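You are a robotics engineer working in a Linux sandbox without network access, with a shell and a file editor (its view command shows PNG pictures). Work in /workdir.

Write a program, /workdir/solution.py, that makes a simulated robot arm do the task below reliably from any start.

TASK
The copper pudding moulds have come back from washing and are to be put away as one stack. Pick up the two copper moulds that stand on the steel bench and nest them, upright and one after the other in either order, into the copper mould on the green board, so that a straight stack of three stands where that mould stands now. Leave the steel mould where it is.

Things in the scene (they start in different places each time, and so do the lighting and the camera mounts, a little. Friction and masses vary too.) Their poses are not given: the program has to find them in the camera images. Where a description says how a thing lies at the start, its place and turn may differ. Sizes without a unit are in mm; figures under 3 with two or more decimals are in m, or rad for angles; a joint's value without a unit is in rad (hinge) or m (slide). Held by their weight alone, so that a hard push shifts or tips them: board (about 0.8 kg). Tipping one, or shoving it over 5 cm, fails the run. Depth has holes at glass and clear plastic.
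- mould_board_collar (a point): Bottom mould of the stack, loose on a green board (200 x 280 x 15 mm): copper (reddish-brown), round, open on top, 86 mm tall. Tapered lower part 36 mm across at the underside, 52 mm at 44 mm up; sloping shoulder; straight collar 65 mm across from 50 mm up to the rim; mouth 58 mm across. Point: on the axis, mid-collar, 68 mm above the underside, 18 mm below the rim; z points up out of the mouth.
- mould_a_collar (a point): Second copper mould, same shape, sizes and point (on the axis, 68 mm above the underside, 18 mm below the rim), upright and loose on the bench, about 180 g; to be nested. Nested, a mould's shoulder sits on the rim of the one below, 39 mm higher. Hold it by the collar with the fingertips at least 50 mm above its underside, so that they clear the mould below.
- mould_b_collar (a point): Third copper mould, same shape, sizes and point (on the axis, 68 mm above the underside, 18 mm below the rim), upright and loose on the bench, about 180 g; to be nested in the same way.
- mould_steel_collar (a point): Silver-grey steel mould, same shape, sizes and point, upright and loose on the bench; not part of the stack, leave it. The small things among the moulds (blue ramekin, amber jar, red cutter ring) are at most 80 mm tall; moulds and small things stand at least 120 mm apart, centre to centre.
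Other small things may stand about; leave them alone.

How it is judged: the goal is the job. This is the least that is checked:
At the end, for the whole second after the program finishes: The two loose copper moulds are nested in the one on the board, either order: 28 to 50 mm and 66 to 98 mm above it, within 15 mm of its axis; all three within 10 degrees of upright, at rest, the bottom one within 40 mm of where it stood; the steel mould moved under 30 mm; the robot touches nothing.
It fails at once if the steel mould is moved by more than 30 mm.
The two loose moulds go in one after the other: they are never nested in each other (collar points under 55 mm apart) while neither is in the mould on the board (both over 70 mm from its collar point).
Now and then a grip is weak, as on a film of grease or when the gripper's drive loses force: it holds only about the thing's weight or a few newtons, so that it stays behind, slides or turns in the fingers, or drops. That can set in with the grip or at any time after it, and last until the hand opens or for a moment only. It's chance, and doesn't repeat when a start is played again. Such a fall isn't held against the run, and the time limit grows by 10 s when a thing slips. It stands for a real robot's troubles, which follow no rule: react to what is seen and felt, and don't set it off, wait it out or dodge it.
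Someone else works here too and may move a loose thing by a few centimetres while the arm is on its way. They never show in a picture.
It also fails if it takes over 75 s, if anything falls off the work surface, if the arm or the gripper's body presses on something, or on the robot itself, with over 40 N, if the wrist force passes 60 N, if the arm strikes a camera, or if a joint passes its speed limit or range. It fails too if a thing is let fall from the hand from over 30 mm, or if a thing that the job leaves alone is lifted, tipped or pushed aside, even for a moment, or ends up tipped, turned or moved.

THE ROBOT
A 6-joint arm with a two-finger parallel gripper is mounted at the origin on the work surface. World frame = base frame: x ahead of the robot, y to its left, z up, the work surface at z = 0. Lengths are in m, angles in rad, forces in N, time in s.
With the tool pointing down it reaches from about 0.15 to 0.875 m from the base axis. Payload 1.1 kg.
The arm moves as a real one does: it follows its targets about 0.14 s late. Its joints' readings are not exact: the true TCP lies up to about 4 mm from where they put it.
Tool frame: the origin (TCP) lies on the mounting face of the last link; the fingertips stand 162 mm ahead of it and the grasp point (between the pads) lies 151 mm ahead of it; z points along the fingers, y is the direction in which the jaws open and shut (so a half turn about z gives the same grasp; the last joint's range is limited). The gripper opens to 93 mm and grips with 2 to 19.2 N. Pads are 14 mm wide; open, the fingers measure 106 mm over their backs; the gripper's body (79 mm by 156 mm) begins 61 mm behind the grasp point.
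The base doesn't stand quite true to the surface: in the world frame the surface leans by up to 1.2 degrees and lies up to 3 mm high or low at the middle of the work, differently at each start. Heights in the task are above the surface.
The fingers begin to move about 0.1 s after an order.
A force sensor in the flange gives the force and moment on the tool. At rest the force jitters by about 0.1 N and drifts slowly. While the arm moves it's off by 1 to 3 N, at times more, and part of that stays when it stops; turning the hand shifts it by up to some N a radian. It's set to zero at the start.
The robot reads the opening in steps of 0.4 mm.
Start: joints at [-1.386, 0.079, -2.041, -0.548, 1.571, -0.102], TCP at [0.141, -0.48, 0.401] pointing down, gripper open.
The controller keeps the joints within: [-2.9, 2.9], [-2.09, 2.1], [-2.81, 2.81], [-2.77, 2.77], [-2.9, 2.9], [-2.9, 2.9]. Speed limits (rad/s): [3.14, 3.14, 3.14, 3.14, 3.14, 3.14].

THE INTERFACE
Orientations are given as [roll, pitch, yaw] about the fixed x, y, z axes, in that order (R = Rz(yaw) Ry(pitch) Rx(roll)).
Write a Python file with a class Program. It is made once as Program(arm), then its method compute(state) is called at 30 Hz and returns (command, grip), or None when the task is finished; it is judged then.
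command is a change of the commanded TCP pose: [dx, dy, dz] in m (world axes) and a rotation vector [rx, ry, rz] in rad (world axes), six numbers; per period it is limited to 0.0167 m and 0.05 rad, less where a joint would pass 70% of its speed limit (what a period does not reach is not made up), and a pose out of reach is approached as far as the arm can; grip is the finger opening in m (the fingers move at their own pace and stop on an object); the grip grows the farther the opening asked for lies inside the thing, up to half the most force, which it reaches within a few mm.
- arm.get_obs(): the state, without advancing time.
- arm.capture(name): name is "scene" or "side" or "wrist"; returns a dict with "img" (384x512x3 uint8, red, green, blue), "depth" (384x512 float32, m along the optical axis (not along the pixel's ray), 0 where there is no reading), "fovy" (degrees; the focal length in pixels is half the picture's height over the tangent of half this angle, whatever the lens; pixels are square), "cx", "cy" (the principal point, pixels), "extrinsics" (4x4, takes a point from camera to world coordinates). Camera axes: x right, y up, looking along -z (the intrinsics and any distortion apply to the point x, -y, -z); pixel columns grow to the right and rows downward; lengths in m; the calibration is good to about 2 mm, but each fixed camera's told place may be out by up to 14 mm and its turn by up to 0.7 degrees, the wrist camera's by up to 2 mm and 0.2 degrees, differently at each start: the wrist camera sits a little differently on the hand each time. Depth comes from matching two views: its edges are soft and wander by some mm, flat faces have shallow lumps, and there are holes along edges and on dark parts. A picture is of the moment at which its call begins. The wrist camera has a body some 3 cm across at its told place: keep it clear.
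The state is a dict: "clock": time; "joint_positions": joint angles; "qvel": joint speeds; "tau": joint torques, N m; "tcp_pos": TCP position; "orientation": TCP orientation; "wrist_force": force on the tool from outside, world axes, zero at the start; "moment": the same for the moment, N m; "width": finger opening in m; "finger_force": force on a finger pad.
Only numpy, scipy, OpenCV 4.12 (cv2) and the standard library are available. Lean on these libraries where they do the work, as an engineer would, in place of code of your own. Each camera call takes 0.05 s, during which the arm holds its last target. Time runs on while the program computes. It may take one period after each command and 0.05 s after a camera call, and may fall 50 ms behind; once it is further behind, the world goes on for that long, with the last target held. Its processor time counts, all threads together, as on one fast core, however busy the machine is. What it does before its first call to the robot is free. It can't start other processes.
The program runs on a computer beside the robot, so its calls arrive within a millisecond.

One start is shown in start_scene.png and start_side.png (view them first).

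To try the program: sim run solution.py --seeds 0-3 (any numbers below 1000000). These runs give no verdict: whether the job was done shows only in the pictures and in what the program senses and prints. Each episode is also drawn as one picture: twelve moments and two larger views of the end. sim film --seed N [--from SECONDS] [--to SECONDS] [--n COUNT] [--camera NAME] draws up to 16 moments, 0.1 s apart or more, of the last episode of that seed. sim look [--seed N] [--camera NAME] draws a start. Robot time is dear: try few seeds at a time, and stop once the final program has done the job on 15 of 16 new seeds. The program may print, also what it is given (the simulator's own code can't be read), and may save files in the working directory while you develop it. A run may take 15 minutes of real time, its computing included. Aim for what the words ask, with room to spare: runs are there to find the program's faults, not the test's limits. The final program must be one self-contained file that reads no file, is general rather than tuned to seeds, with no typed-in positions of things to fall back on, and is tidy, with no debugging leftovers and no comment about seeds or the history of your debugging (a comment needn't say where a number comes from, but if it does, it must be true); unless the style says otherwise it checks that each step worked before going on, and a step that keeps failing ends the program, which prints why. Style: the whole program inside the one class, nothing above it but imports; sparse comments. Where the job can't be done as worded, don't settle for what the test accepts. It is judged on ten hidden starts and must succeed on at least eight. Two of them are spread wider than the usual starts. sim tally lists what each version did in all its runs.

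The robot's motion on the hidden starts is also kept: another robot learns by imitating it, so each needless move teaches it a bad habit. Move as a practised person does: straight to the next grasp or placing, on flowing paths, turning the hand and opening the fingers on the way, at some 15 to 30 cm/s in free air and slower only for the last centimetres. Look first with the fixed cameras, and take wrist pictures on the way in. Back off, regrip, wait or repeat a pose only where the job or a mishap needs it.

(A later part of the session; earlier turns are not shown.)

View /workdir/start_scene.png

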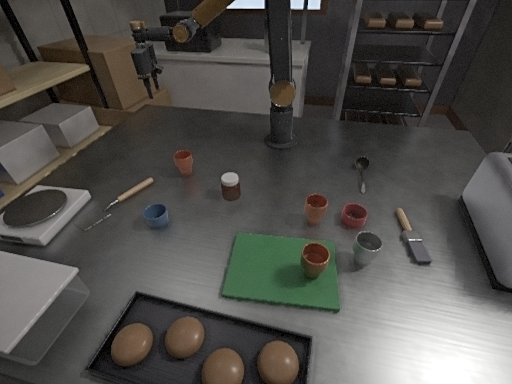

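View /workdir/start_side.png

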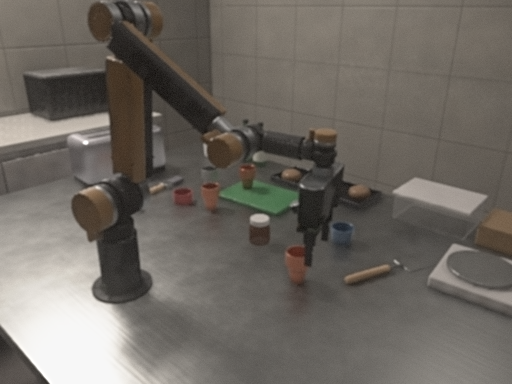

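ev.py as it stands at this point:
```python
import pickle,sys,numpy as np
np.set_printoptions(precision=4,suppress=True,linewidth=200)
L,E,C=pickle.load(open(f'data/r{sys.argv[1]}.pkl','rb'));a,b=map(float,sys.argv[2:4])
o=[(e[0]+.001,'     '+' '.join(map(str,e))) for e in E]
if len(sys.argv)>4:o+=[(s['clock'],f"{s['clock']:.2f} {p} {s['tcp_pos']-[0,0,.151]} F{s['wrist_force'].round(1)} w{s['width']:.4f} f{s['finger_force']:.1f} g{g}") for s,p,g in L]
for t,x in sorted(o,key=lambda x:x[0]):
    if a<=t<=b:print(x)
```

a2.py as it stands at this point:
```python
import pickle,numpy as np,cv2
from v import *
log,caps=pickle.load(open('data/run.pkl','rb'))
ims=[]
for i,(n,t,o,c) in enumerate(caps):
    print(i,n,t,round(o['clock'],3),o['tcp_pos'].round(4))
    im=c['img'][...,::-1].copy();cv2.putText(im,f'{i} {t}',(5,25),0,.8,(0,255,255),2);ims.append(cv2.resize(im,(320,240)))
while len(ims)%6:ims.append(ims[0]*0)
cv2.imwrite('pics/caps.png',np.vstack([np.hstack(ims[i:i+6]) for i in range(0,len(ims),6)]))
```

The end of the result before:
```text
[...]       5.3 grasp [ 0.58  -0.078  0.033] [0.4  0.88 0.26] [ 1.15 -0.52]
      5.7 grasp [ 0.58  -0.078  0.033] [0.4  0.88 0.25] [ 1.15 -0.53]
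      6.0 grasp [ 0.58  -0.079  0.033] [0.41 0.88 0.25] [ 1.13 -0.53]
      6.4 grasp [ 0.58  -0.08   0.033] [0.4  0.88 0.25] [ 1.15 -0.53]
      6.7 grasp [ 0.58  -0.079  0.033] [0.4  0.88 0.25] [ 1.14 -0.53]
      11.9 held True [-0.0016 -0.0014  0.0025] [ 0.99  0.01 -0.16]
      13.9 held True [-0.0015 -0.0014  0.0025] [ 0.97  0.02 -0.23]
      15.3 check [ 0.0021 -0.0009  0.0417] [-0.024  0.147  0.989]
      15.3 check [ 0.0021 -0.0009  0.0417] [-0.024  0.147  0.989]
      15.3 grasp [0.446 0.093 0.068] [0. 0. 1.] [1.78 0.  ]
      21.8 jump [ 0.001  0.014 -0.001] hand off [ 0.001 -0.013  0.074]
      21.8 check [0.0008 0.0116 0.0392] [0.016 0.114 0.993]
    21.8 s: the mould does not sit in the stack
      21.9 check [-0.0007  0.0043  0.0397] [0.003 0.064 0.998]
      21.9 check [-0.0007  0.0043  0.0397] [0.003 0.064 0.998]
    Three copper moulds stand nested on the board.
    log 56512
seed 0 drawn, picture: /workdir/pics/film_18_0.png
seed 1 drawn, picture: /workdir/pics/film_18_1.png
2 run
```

View /workdir/pics/film_18_0.png

View /workdir/pics/film_18_1.png

```bash
cd /workdir; python3 ev.py 58801 6.5 12 | grep -v track; python3 ev.py 58801 7 11.2 1 | awk 'NR%4==0'; echo; python3 ev.py 56512 7 16 | grep -v track; python3 ev.py 56512 9 15.5 1 | awk 'NR%5==0'; cat > caps.py <<'E'
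import pickle,sys,numpy as np,cv2
L,E,C=pickle.load(open(f'data/r{sys.argv[1]}.pkl','rb'));a,b=map(float,sys.argv[2:4])
ims=[]
for n,o,c in C:
    if a<=o['clock']<=b:
        im=c['img'][...,::-1].copy();cv2.putText(im,f"{o['clock']:.2f}",(5,25),0,.8,(0,255,255),2);ims.append(cv2.resize(im,(384,288)))
while len(ims)%4:ims.append(ims[0]*0)
cv2.imwrite('pics/caps.png',np.vstack([np.hstack(ims[i:i+4]) for i in range(0,len(ims),4)]))
E
python3 caps.py 58801 6.4 11.5
```

View /workdir/pics/caps.png

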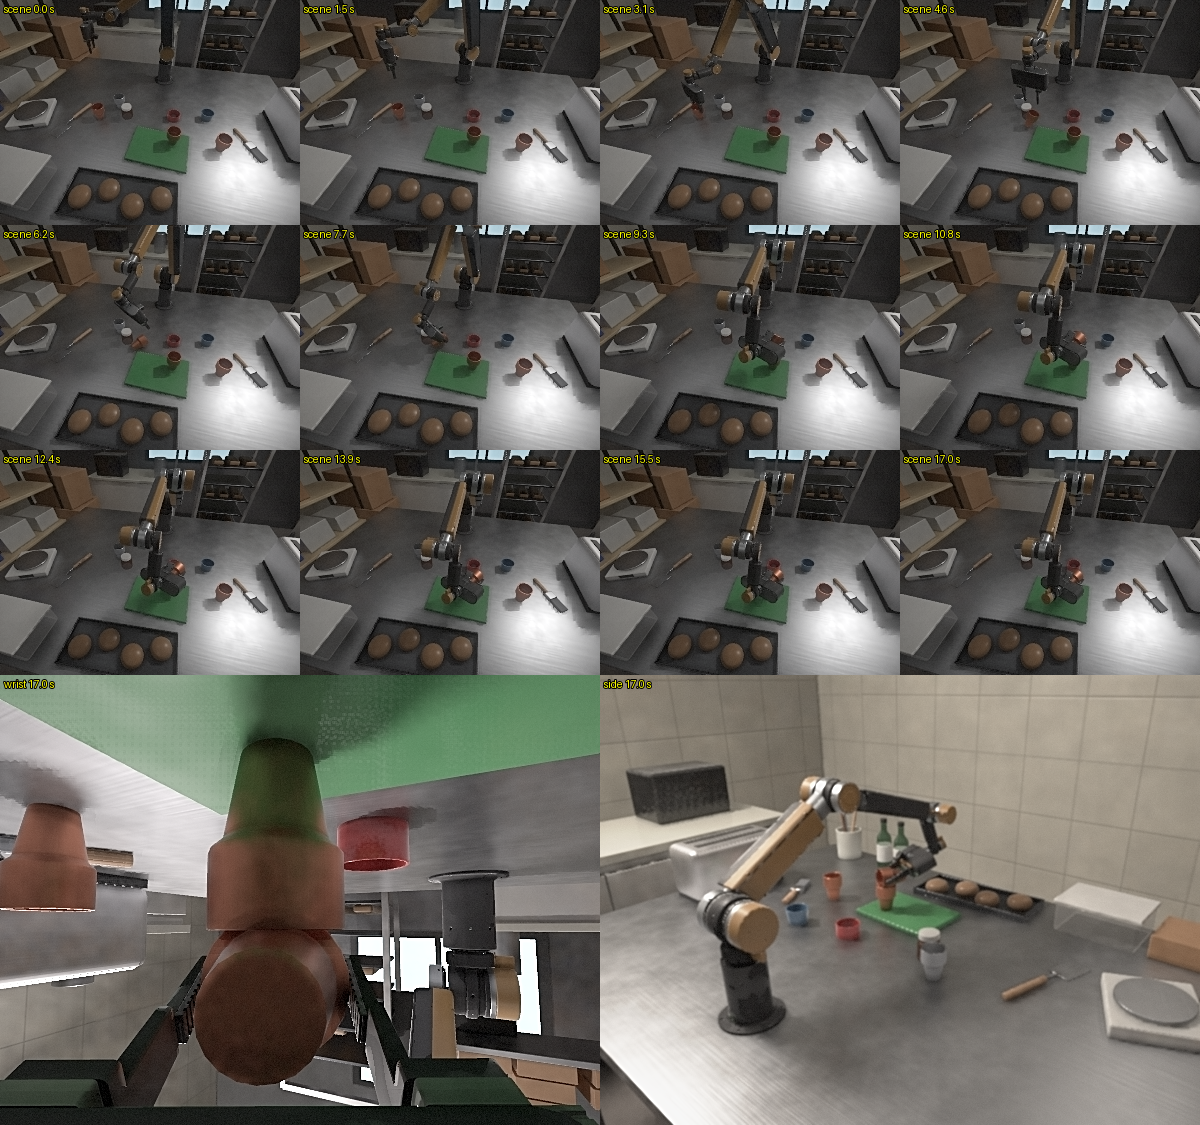

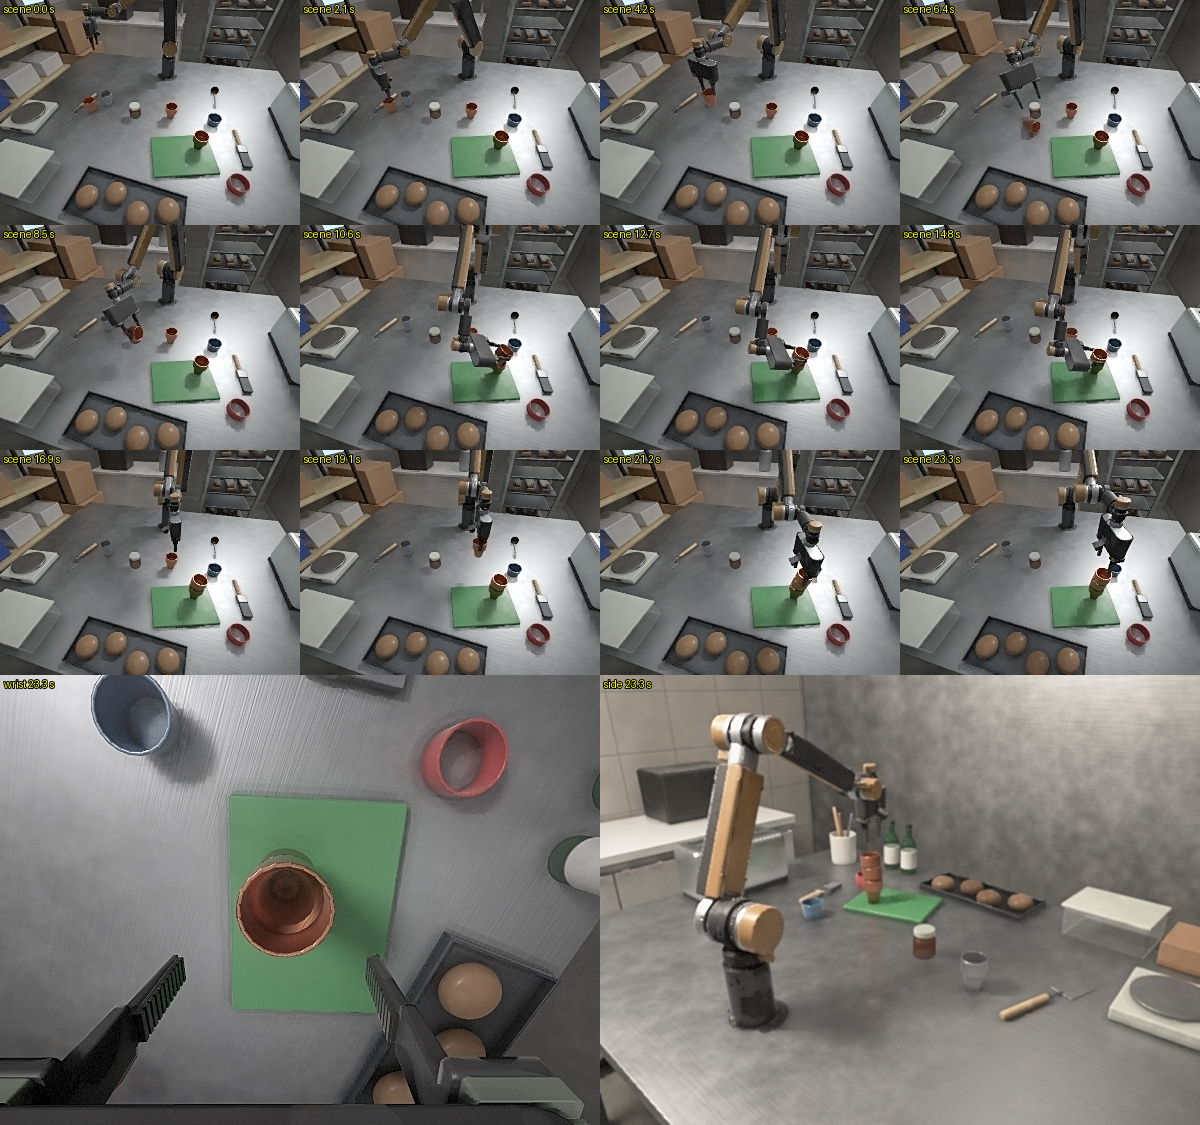

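```text
     6.53 fit [ 0.4665 -0.0539  0.0373] [-0.71  0.65  0.28] 0.99 2680 7 0.99
     7.65 fit [ 0.4638 -0.0541  0.0446] [-0.7   0.63  0.32] 1.0 4470 6 0.99
     7.65 held [0.0006 0.0004 0.0007] [-0.95  0.01  0.32] True
     8.43 fit [ 0.5055 -0.0001  0.1938] [-0.72  0.53  0.46] 1.0 4410 6 0.93
     8.43 held [0.0005 0.0003 0.0007] [-0.94  0.01  0.33] True
     8.43 fit [0.5981 0.1312 0.0862] [0. 0. 1.] 0.97 1883 12 0.52
     8.78 fit [0.5501 0.0617 0.2045] [-0.69  0.39  0.61] 0.0 4410 5 0.91
     8.78 held [0.0005 0.0003 0.0007] [-0.94  0.01  0.33] False
     8.78 fit [0.5987 0.1305 0.0865] [0. 0. 1.] 0.98 2760 15 0.59
     9.13 fit [0.5863 0.1114 0.2039] [-0.63  0.29  0.72] 0.0 4350 5 0.99
     9.13 held [0.0005 0.0003 0.0007] [-0.94  0.01  0.33] False
     9.13 fit [0.599  0.1299 0.0874] [0. 0. 1.] 0.99 2619 16 0.68
     9.48 fit [0.5985 0.1274 0.1815] [-0.61  0.25  0.75] 1.0 4305 6 0.99
     9.48 held [0.0005 0.0005 0.0008] [-0.94  0.01  0.34] True
     9.48 fit [0.5992 0.1298 0.0873] [0. 0. 1.] 0.99 3058 16 0.61
     11.0 fit [0.6013 0.1275 0.2187] [-0.58  0.25  0.77] 0.96 476 6 1.0
     11.0 held [-0.0027  0.0003 -0.0036] [-0.95  0.01  0.31] True
     11.0 fit [0.5993 0.1299 0.0873] [0. 0. 1.] 0.98 2200 16 0.77
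     11.35 fit [0.5997 0.1277 0.1882] [-0.58  0.22  0.78] 0.96 480 6 1.0
     11.35 held [-0.0024  0.0003 -0.0037] [-0.96  0.03  0.29] True
     11.35 fit [0.5992 0.1299 0.0866] [0. 0. 1.] 0.99 3146 15 0.61
7.12 [ 0.4665 -0.0539  0.0375 -0.7403  0.6461] [ 0.534  -0.1156  0.0111] F[-2.7  0.4  5.5] w0.0928 f0.8 g0.093
7.25 [ 0.4665 -0.0539  0.0373 -0.7403  0.6461] [ 0.534  -0.1157  0.0088] F[-2.6 -0.1  4.2] w0.0928 f0.5 g0.055
7.38 [ 0.4665 -0.0539  0.0373 -0.7403  0.6461] [ 0.5337 -0.1158  0.008 ] F[-2.4 -1.   3.4] w0.0745 f0.0 g0.055
7.52 [ 0.4665 -0.0539  0.0485 -0.7403  0.6461] [ 0.5337 -0.1159  0.008 ] F[-1.6 -0.9  3.5] w0.0659 f9.6 g0.055
7.65 [ 0.4665 -0.0539  0.0779 -0.7403  0.6461] [ 0.5322 -0.1154  0.0144] F[-3.  -1.  -0.1] w0.0659 f9.6 g0.055
7.73 [ 0.4665 -0.0539  0.0996 -0.7403  0.6461] [ 0.5323 -0.1154  0.0294] F[-3.2  0.2  2. ] w0.0659 f9.6 g0.055
7.87 [ 0.4679 -0.0519  0.1337 -0.7367  0.6521] [ 0.5324 -0.1154  0.0562] F[-3.1 -0.3  0.6] w0.0659 f9.6 g0.055
8.00 [ 0.4756 -0.0409  0.1615 -0.7169  0.6852] [ 0.5354 -0.115   0.0942] F[-3.6 -1.2  2. ] w0.0659 f9.6 g0.055
8.13 [ 0.4886 -0.0224  0.1813 -0.6839  0.7406] [ 0.5454 -0.1073  0.1216] F[-3.3 -1.6  1.6] w0.0659 f9.6 g0.055
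8.27 [ 0.505   0.0009  0.1936 -0.6421  0.8106] [ 0.5635 -0.0921  0.1397] F[-2.9 -1.2  2.2] w0.0659 f9.6 g0.055
8.40 [ 0.525   0.0294  0.2    -0.5911  0.8962] [ 0.5873 -0.0714  0.147 ] F[-3.  -1.7  3.1] w0.0659 f9.6 g0.055
     8.43 track True
8.58 [ 0.5455  0.0577  0.2038 -0.5406  0.9808] [ 0.6193 -0.0413  0.1444] F[-3.8 -2.2  1.1] w0.0659 f9.6 g0.055
8.72 [ 0.5627  0.0815  0.2039 -0.4982  1.0518] [ 0.6468 -0.016   0.1407] F[-2.1 -2.1  3.9] w0.0659 f9.6 g0.055
     8.78 fit [0.5987 0.1305 0.0865] [0. 0. 1.] 0.98 2760 15 0.59
8.90 [ 0.5825  0.1083  0.2043 -0.4501  1.1324] [0.681  0.0199 0.1272] F[-1.9 -1.9  2.1] w0.0659 f9.6 g0.055
9.03 [ 0.5915  0.1202  0.2042 -0.4285  1.1687] [0.6997 0.0395 0.1215] F[-1.9 -2.6  4.8] w0.0659 f9.6 g0.055
     9.13 held [0.0005 0.0003 0.0007] [-0.94  0.01  0.33] False
9.22 [ 0.599   0.1298  0.1966 -0.4107  1.1985] [0.7181 0.0606 0.1123] F[-2.3 -2.3  3.1] w0.0659 f9.6 g0.055
9.35 [ 0.5999  0.1305  0.1785 -0.4089  1.2015] [0.7251 0.0681 0.1053] F[-1.6 -2.2  4.3] w0.0659 f9.6 g0.055
     9.48 fit [0.5985 0.1274 0.1815] [-0.61  0.25  0.75] 1.0 4305 6 0.99
9.48 [ 0.5996  0.13    0.162  -0.4098  1.2   ] [0.7279 0.0714 0.0865] F[-2.1 -2.1  3.7] w0.0659 f9.6 g0.055
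9.67 [ 0.5999  0.1301  0.1449 -0.4098  1.2   ] [0.7282 0.0715 0.0672] F[-2.2 -3.   6.8] w0.0659 f9.6 g0.055
9.80 [ 0.5999  0.1301  0.1359 -0.4098  1.2   ] [0.7284 0.0718 0.0536] F[-1.6 -2.3  5.4] w0.0659 f9.6 g0.055
9.93 [ 0.5999  0.1301  0.1291 -0.4098  1.2   ] [0.7283 0.0721 0.0436] F[-2.5 -2.2  8.1] w0.0659 f9.6 g0.055
10.07 [ 0.5999  0.1301  0.1274 -0.4098  1.2   ] [0.7283 0.0724 0.0378] F[-3.1 -1.9 17.1] w0.0659 f9.6 g0.055
10.20 [ 0.5999  0.1301  0.1409 -0.4098  1.2   ] [0.7285 0.0726 0.0375] F[-3.5 -2.2 21.9] w0.0659 f9.6 g0.055
10.33 [ 0.5999  0.1301  0.1686 -0.4098  1.2   ] [0.7273 0.0725 0.0406] F[-2.2 -2.2  1.2] w0.0659 f9.6 g0.055
10.47 [ 0.5999  0.1301  0.191  -0.4098  1.2   ] [0.7276 0.0725 0.0634] F[-1.6 -1.7  3.4] w0.0659 f9.6 g0.055
10.60 [ 0.5999  0.1301  0.2057 -0.4098  1.2   ] [0.728  0.0725 0.0877] F[-1.8 -2.5  3.9] w0.0659 f9.6 g0.055
10.73 [ 0.5999  0.1301  0.2134 -0.4098  1.2   ] [0.7281 0.0725 0.1044] F[-2.2 -2.5  3.2] w0.0659 f9.6 g0.055
10.87 [ 0.5999  0.1301  0.2156 -0.4098  1.2   ] [0.7282 0.0725 0.1149] F[-2.6 -2.4  3.5] w0.0659 f9.6 g0.055
11.00 [ 0.5999  0.1301  0.2116 -0.4098  1.2   ] [0.7282 0.0725 0.1189] F[-1.9 -2.1  2.9] w0.0659 f9.6 g0.055
     11.0 track True
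11.18 [ 0.5974  0.131   0.1824 -0.4098  1.2   ] [0.7283 0.0725 0.1139] F[-2.2 -2.   4.2] w0.0659 f9.6 g0.055

     7.93 fit [ 0.5784 -0.0783  0.0394] [0.38 0.88 0.29] 0.99 3408 15 1.0
     7.93 held [-0.0001 -0.0014  0.0016] [ 0.97 -0.01  0.23] True
     8.92 fit [0.5908 0.0224 0.1997] [0.12 0.87 0.48] 1.0 3360 16 1.0
     8.92 held [-0.0001 -0.0015  0.0016] [ 0.97 -0.01  0.24] True
     8.92 fit [0.6092 0.2459 0.077 ] [0. 0. 1.] 0.96 522 15 0.7
     9.27 fit [0.5975 0.0944 0.198 ] [-0.04  0.8   0.6 ] 1.0 3384 14 0.98
     9.27 held [-0.0003 -0.0015  0.0015] [ 0.97 -0.01  0.24] True
     9.27 fit [0.6094 0.2458 0.0774] [0. 0. 1.] 0.98 542 16 0.7
     9.62 fit [0.6035 0.1668 0.1983] [-0.18  0.68  0.71] 0.99 3360 15 0.98
     9.62 held [-0.0001 -0.0014  0.0015] [ 0.97 -0.02  0.24] True
     9.97 fit [0.6079 0.2238 0.1981] [-0.25  0.56  0.79] 0.99 3384 15 0.99
     9.97 held [-0.0002 -0.0016  0.0015] [ 0.97 -0.02  0.24] True
     9.97 fit [0.6096 0.2451 0.0775] [0. 0. 1.] 0.0 69 4 0.65
     9.97 fit [0.6636 0.2535 0.0767] [0. 0. 1.] 0.0 28 3 0.61
     10.32 fit [0.6097 0.2434 0.176 ] [-0.26  0.52  0.81] 0.99 3396 15 0.99
     10.32 held [-0.0001 -0.0015  0.0015] [ 0.97 -0.02  0.24] True
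     10.32 fit [0.6102 0.242  0.0782] [0. 0. 1.] 0.0 0 0 0.0
     10.32 fit [0.6672 0.257  0.0782] [0. 0. 1.] 0.0 0 0 0.0
     11.9 fit [0.6092 0.2443 0.2024] [-0.07  0.2   0.98] 0.98 3113 16 0.9
     11.9 held [-0.0016 -0.0014  0.0025] [ 0.99  0.01 -0.16] True
     11.9 fit [0.6125 0.2347 0.0782] [0. 0. 1.] 0.89 251 6 0.99
     12.25 fit [0.613  0.2336 0.1856] [-0.07  0.2   0.98] 0.99 3135 16 0.89
     12.25 held [-0.0018 -0.0015  0.0026] [ 0.99  0.02 -0.16] True
     12.25 fit [0.6122 0.2352 0.0785] [0. 0. 1.] 0.89 181 9 0.79
     13.87 fit [0.6119 0.2337 0.2047] [-0.04  0.14  0.99] 0.99 3058 16 0.91
     13.87 held [-0.0015 -0.0014  0.0025] [ 0.97  0.02 -0.23] True
     13.87 fit [0.612  0.2296 0.0785] [0. 0. 1.] 0.92 290 7 0.99
     14.22 fit [0.6121 0.2288 0.1728] [-0.04  0.14  0.99] 0.98 3036 16 0.86
     14.22 held [-0.0019 -0.0014  0.0026] [ 0.97  0.02 -0.23] True
     14.22 fit [0.6121 0.2297 0.0786] [0. 0. 1.] 0.92 292 10 0.71
     15.3 fit [0.6142 0.2288 0.1203] [-0.02  0.15  0.99] 0.83 2750 16 0.76
     15.98 fit [0.4386 0.0893 0.0681] [ 0.03 -0.    1.  ] 0.0 124 5 0.98
     15.98 fit [0.3906 0.1259 0.0827] [0.03 0.06 1.  ] 0.0 65 3 0.97
9.13 [ 0.5998  0.1016  0.198   1.6251 -0.9005] [ 0.5918 -0.0474  0.1523] F[-3.9  3.3  0.4] w0.0659 f9.6 g0.055
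     9.27 fit [0.5975 0.0944 0.198 ] [-0.04  0.8   0.6 ] 1.0 3384 14 0.98
9.38 [ 0.6039  0.1536  0.198   1.7645 -1.0088] [ 0.6133 -0.0036  0.1376] F[-4.3  3.1 -0.2] w0.0659 f9.6 g0.055
9.55 [ 0.6067  0.1881  0.198   1.857  -1.0807] [0.6286 0.0259 0.129 ] F[-2.9  2.8  0.3] w0.0659 f9.6 g0.055
     9.62 track False
9.83 [ 0.6101  0.2303  0.198   1.9704 -1.1688] [0.6532 0.0766 0.1141] F[-2.9  1.4  0.2] w0.0659 f9.6 g0.055
     9.97 fit [0.6079 0.2238 0.1981] [-0.25  0.56  0.79] 0.99 3384 15 0.99
10.05 [ 0.6112  0.2447  0.1904  2.0091 -1.1989] [0.6654 0.1033 0.1063] F[-2.1  2.3  0.4] w0.0659 f9.6 g0.055
10.22 [ 0.6114  0.2455  0.1679  2.0111 -1.2004] [0.6703 0.1131 0.0956] F[-2.4  1.2  1. ] w0.0659 f9.6 g0.055
     10.32 held [-0.0001 -0.0015  0.0015] [ 0.97 -0.02  0.24] True
10.43 [ 0.6113  0.2452  0.1518  2.0103 -1.1998] [0.6704 0.1154 0.0703] F[-3.1  1.6  0.1] w0.0659 f9.6 g0.055
10.60 [ 0.6114  0.2452  0.1363  2.0105 -1.2   ] [0.6712 0.1154 0.0573] F[-2.   1.1  0. ] w0.0655 f9.6 g0.055
10.77 [ 0.6114  0.2452  0.125   2.0105 -1.2   ] [0.6711 0.1157 0.0414] F[-3.5  2.1  0.7] w0.0655 f9.6 g0.055
10.93 [ 0.6114  0.2452  0.1176  2.0105 -1.2   ] [0.671  0.1159 0.0299] F[-4.   1.   7.9] w0.0655 f9.6 g0.055
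11.10 [ 0.6114  0.2452  0.1296  2.0105 -1.2   ] [0.672 0.116 0.027] F[-3.3  0.9 10.1] w0.0655 f9.6 g0.055
11.27 [ 0.6114  0.2452  0.1632  2.0105 -1.2   ] [0.6694 0.1158 0.0338] F[-2.7  0.9 -2.1] w0.0655 f9.6 g0.055
11.43 [ 0.6114  0.2452  0.1882  2.0105 -1.2   ] [0.6703 0.1158 0.0658] F[-3.5  1.1 -0.7] w0.0655 f9.6 g0.055
11.60 [ 0.6114  0.2452  0.2016  2.0105 -1.2   ] [0.6705 0.1158 0.0909] F[-3.6  1.6 -0.3] w0.0655 f9.6 g0.055
11.77 [ 0.6114  0.2452  0.2054  2.0105 -1.2   ] [0.6707 0.1159 0.105 ] F[-2.8  1.5 -0. ] w0.0655 f9.6 g0.055
     11.9 fit [0.6092 0.2443 0.2024] [-0.07  0.2   0.98] 0.98 3113 16 0.9
12.02 [ 0.6139  0.2361  0.1962  2.0105 -1.2   ] [0.6709 0.1159 0.1092] F[-2.5  1.1 -0.3] w0.0655 f9.6 g0.055
12.18 [ 0.6147  0.2331  0.1736  2.0105 -1.2   ] [0.673  0.1084 0.1002] F[-3.2  1.3  0.9] w0.0655 f9.6 g0.055
     12.25 fit [0.6122 0.2352 0.0785] [0. 0. 1.] 0.89 181 9 0.79
12.43 [ 0.6142  0.2343  0.1441  2.0105 -1.2   ] [0.6742 0.1043 0.0678] F[-3.9  0.3  2.6] w0.0655 f9.6 g0.055
12.60 [ 0.6142  0.2343  0.1313  2.0105 -1.2   ] [0.6737 0.1043 0.0484] F[-3.1  1.6  0.2] w0.0655 f9.6 g0.055
12.77 [ 0.6142  0.2343  0.1218  2.0105 -1.2   ] [0.6738 0.1046 0.0358] F[-3.6  1.3  0.5] w0.0655 f9.6 g0.055
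12.93 [ 0.6142  0.2343  0.1192  2.0105 -1.2   ] [0.6745 0.1053 0.0289] F[-3.7  2.9  7.6] w0.0655 f9.6 g0.055
13.10 [ 0.6142  0.2343  0.1393  2.0105 -1.2   ] [0.6741 0.1054 0.0268] F[-2.3  2.8  3.5] w0.0655 f9.6 g0.055
13.27 [ 0.6142  0.2343  0.173   2.0105 -1.2   ] [0.6722 0.1052 0.043 ] F[-2.4  2.1 -1. ] w0.0655 f9.6 g0.055
13.43 [ 0.6142  0.2343  0.1948  2.0105 -1.2   ] [0.6732 0.1052 0.0759] F[-3.2  1.6 -0. ] w0.0655 f9.6 g0.055
13.60 [ 0.6142  0.2343  0.2054  2.0105 -1.2   ] [0.6734 0.1053 0.0979] F[-2.9  1.1 -0.1] w0.0655 f9.6 g0.055
13.77 [ 0.6142  0.2343  0.2075  2.0105 -1.2   ] [0.6735 0.1053 0.1089] F[-2.4  1.5 -0.6] w0.0655 f9.6 g0.055
     13.87 held [-0.0015 -0.0014  0.0025] [ 0.97  0.02 -0.23] True
14.02 [ 0.6141  0.2297  0.1804  2.0105 -1.2   ] [0.6742 0.1052 0.1108] F[-2.9  1.6  1.1] w0.0655 f9.6 g0.055
14.18 [ 0.6141  0.2286  0.1548  2.0105 -1.2   ] [0.6737 0.101  0.0853] F[-1.6  0.7  0.5] w0.0655 f9.6 g0.055
     14.22 track True
14.43 [ 0.6141  0.2287  0.1348  2.0105 -1.2   ] [0.6738 0.0993 0.0543] F[-2.8  1.9 -0.2] w0.0655 f9.6 g0.055
14.60 [ 0.6141  0.2287  0.1247  2.0105 -1.2   ] [0.6735 0.0993 0.0393] F[-2.6  1.9 -0.4] w0.0655 f9.6 g0.055
14.77 [ 0.6141  0.2287  0.1198  2.0105 -1.2   ] [0.6737 0.0993 0.0298] F[-3.4  1.6  2.7] w0.0655 f9.6 g0.055
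14.93 [ 0.6141  0.2287  0.1194  2.0105 -1.2   ] [0.6741 0.0994 0.0266] F[-4.7  2.2  8.2] w0.0655 f9.6 g0.093
15.10 [ 0.6141  0.2287  0.1261  2.0105 -1.2   ] [0.6736 0.0993 0.0246] F[-3.   0.7  1.7] w0.0885 f0.0 g0.093
15.27 [ 0.6141  0.2287  0.1555  2.0105 -1.2   ] [0.6723 0.0993 0.0303] F[-3.5  2.1  0.4] w0.0928 f0.0 g0.093
15.42 [ 0.6103  0.2256  0.1773  2.0052 -1.1728] [0.6737 0.0993 0.0553] F[-2.   0.9  2.3] w0.0928 f0.0 g0.093
```

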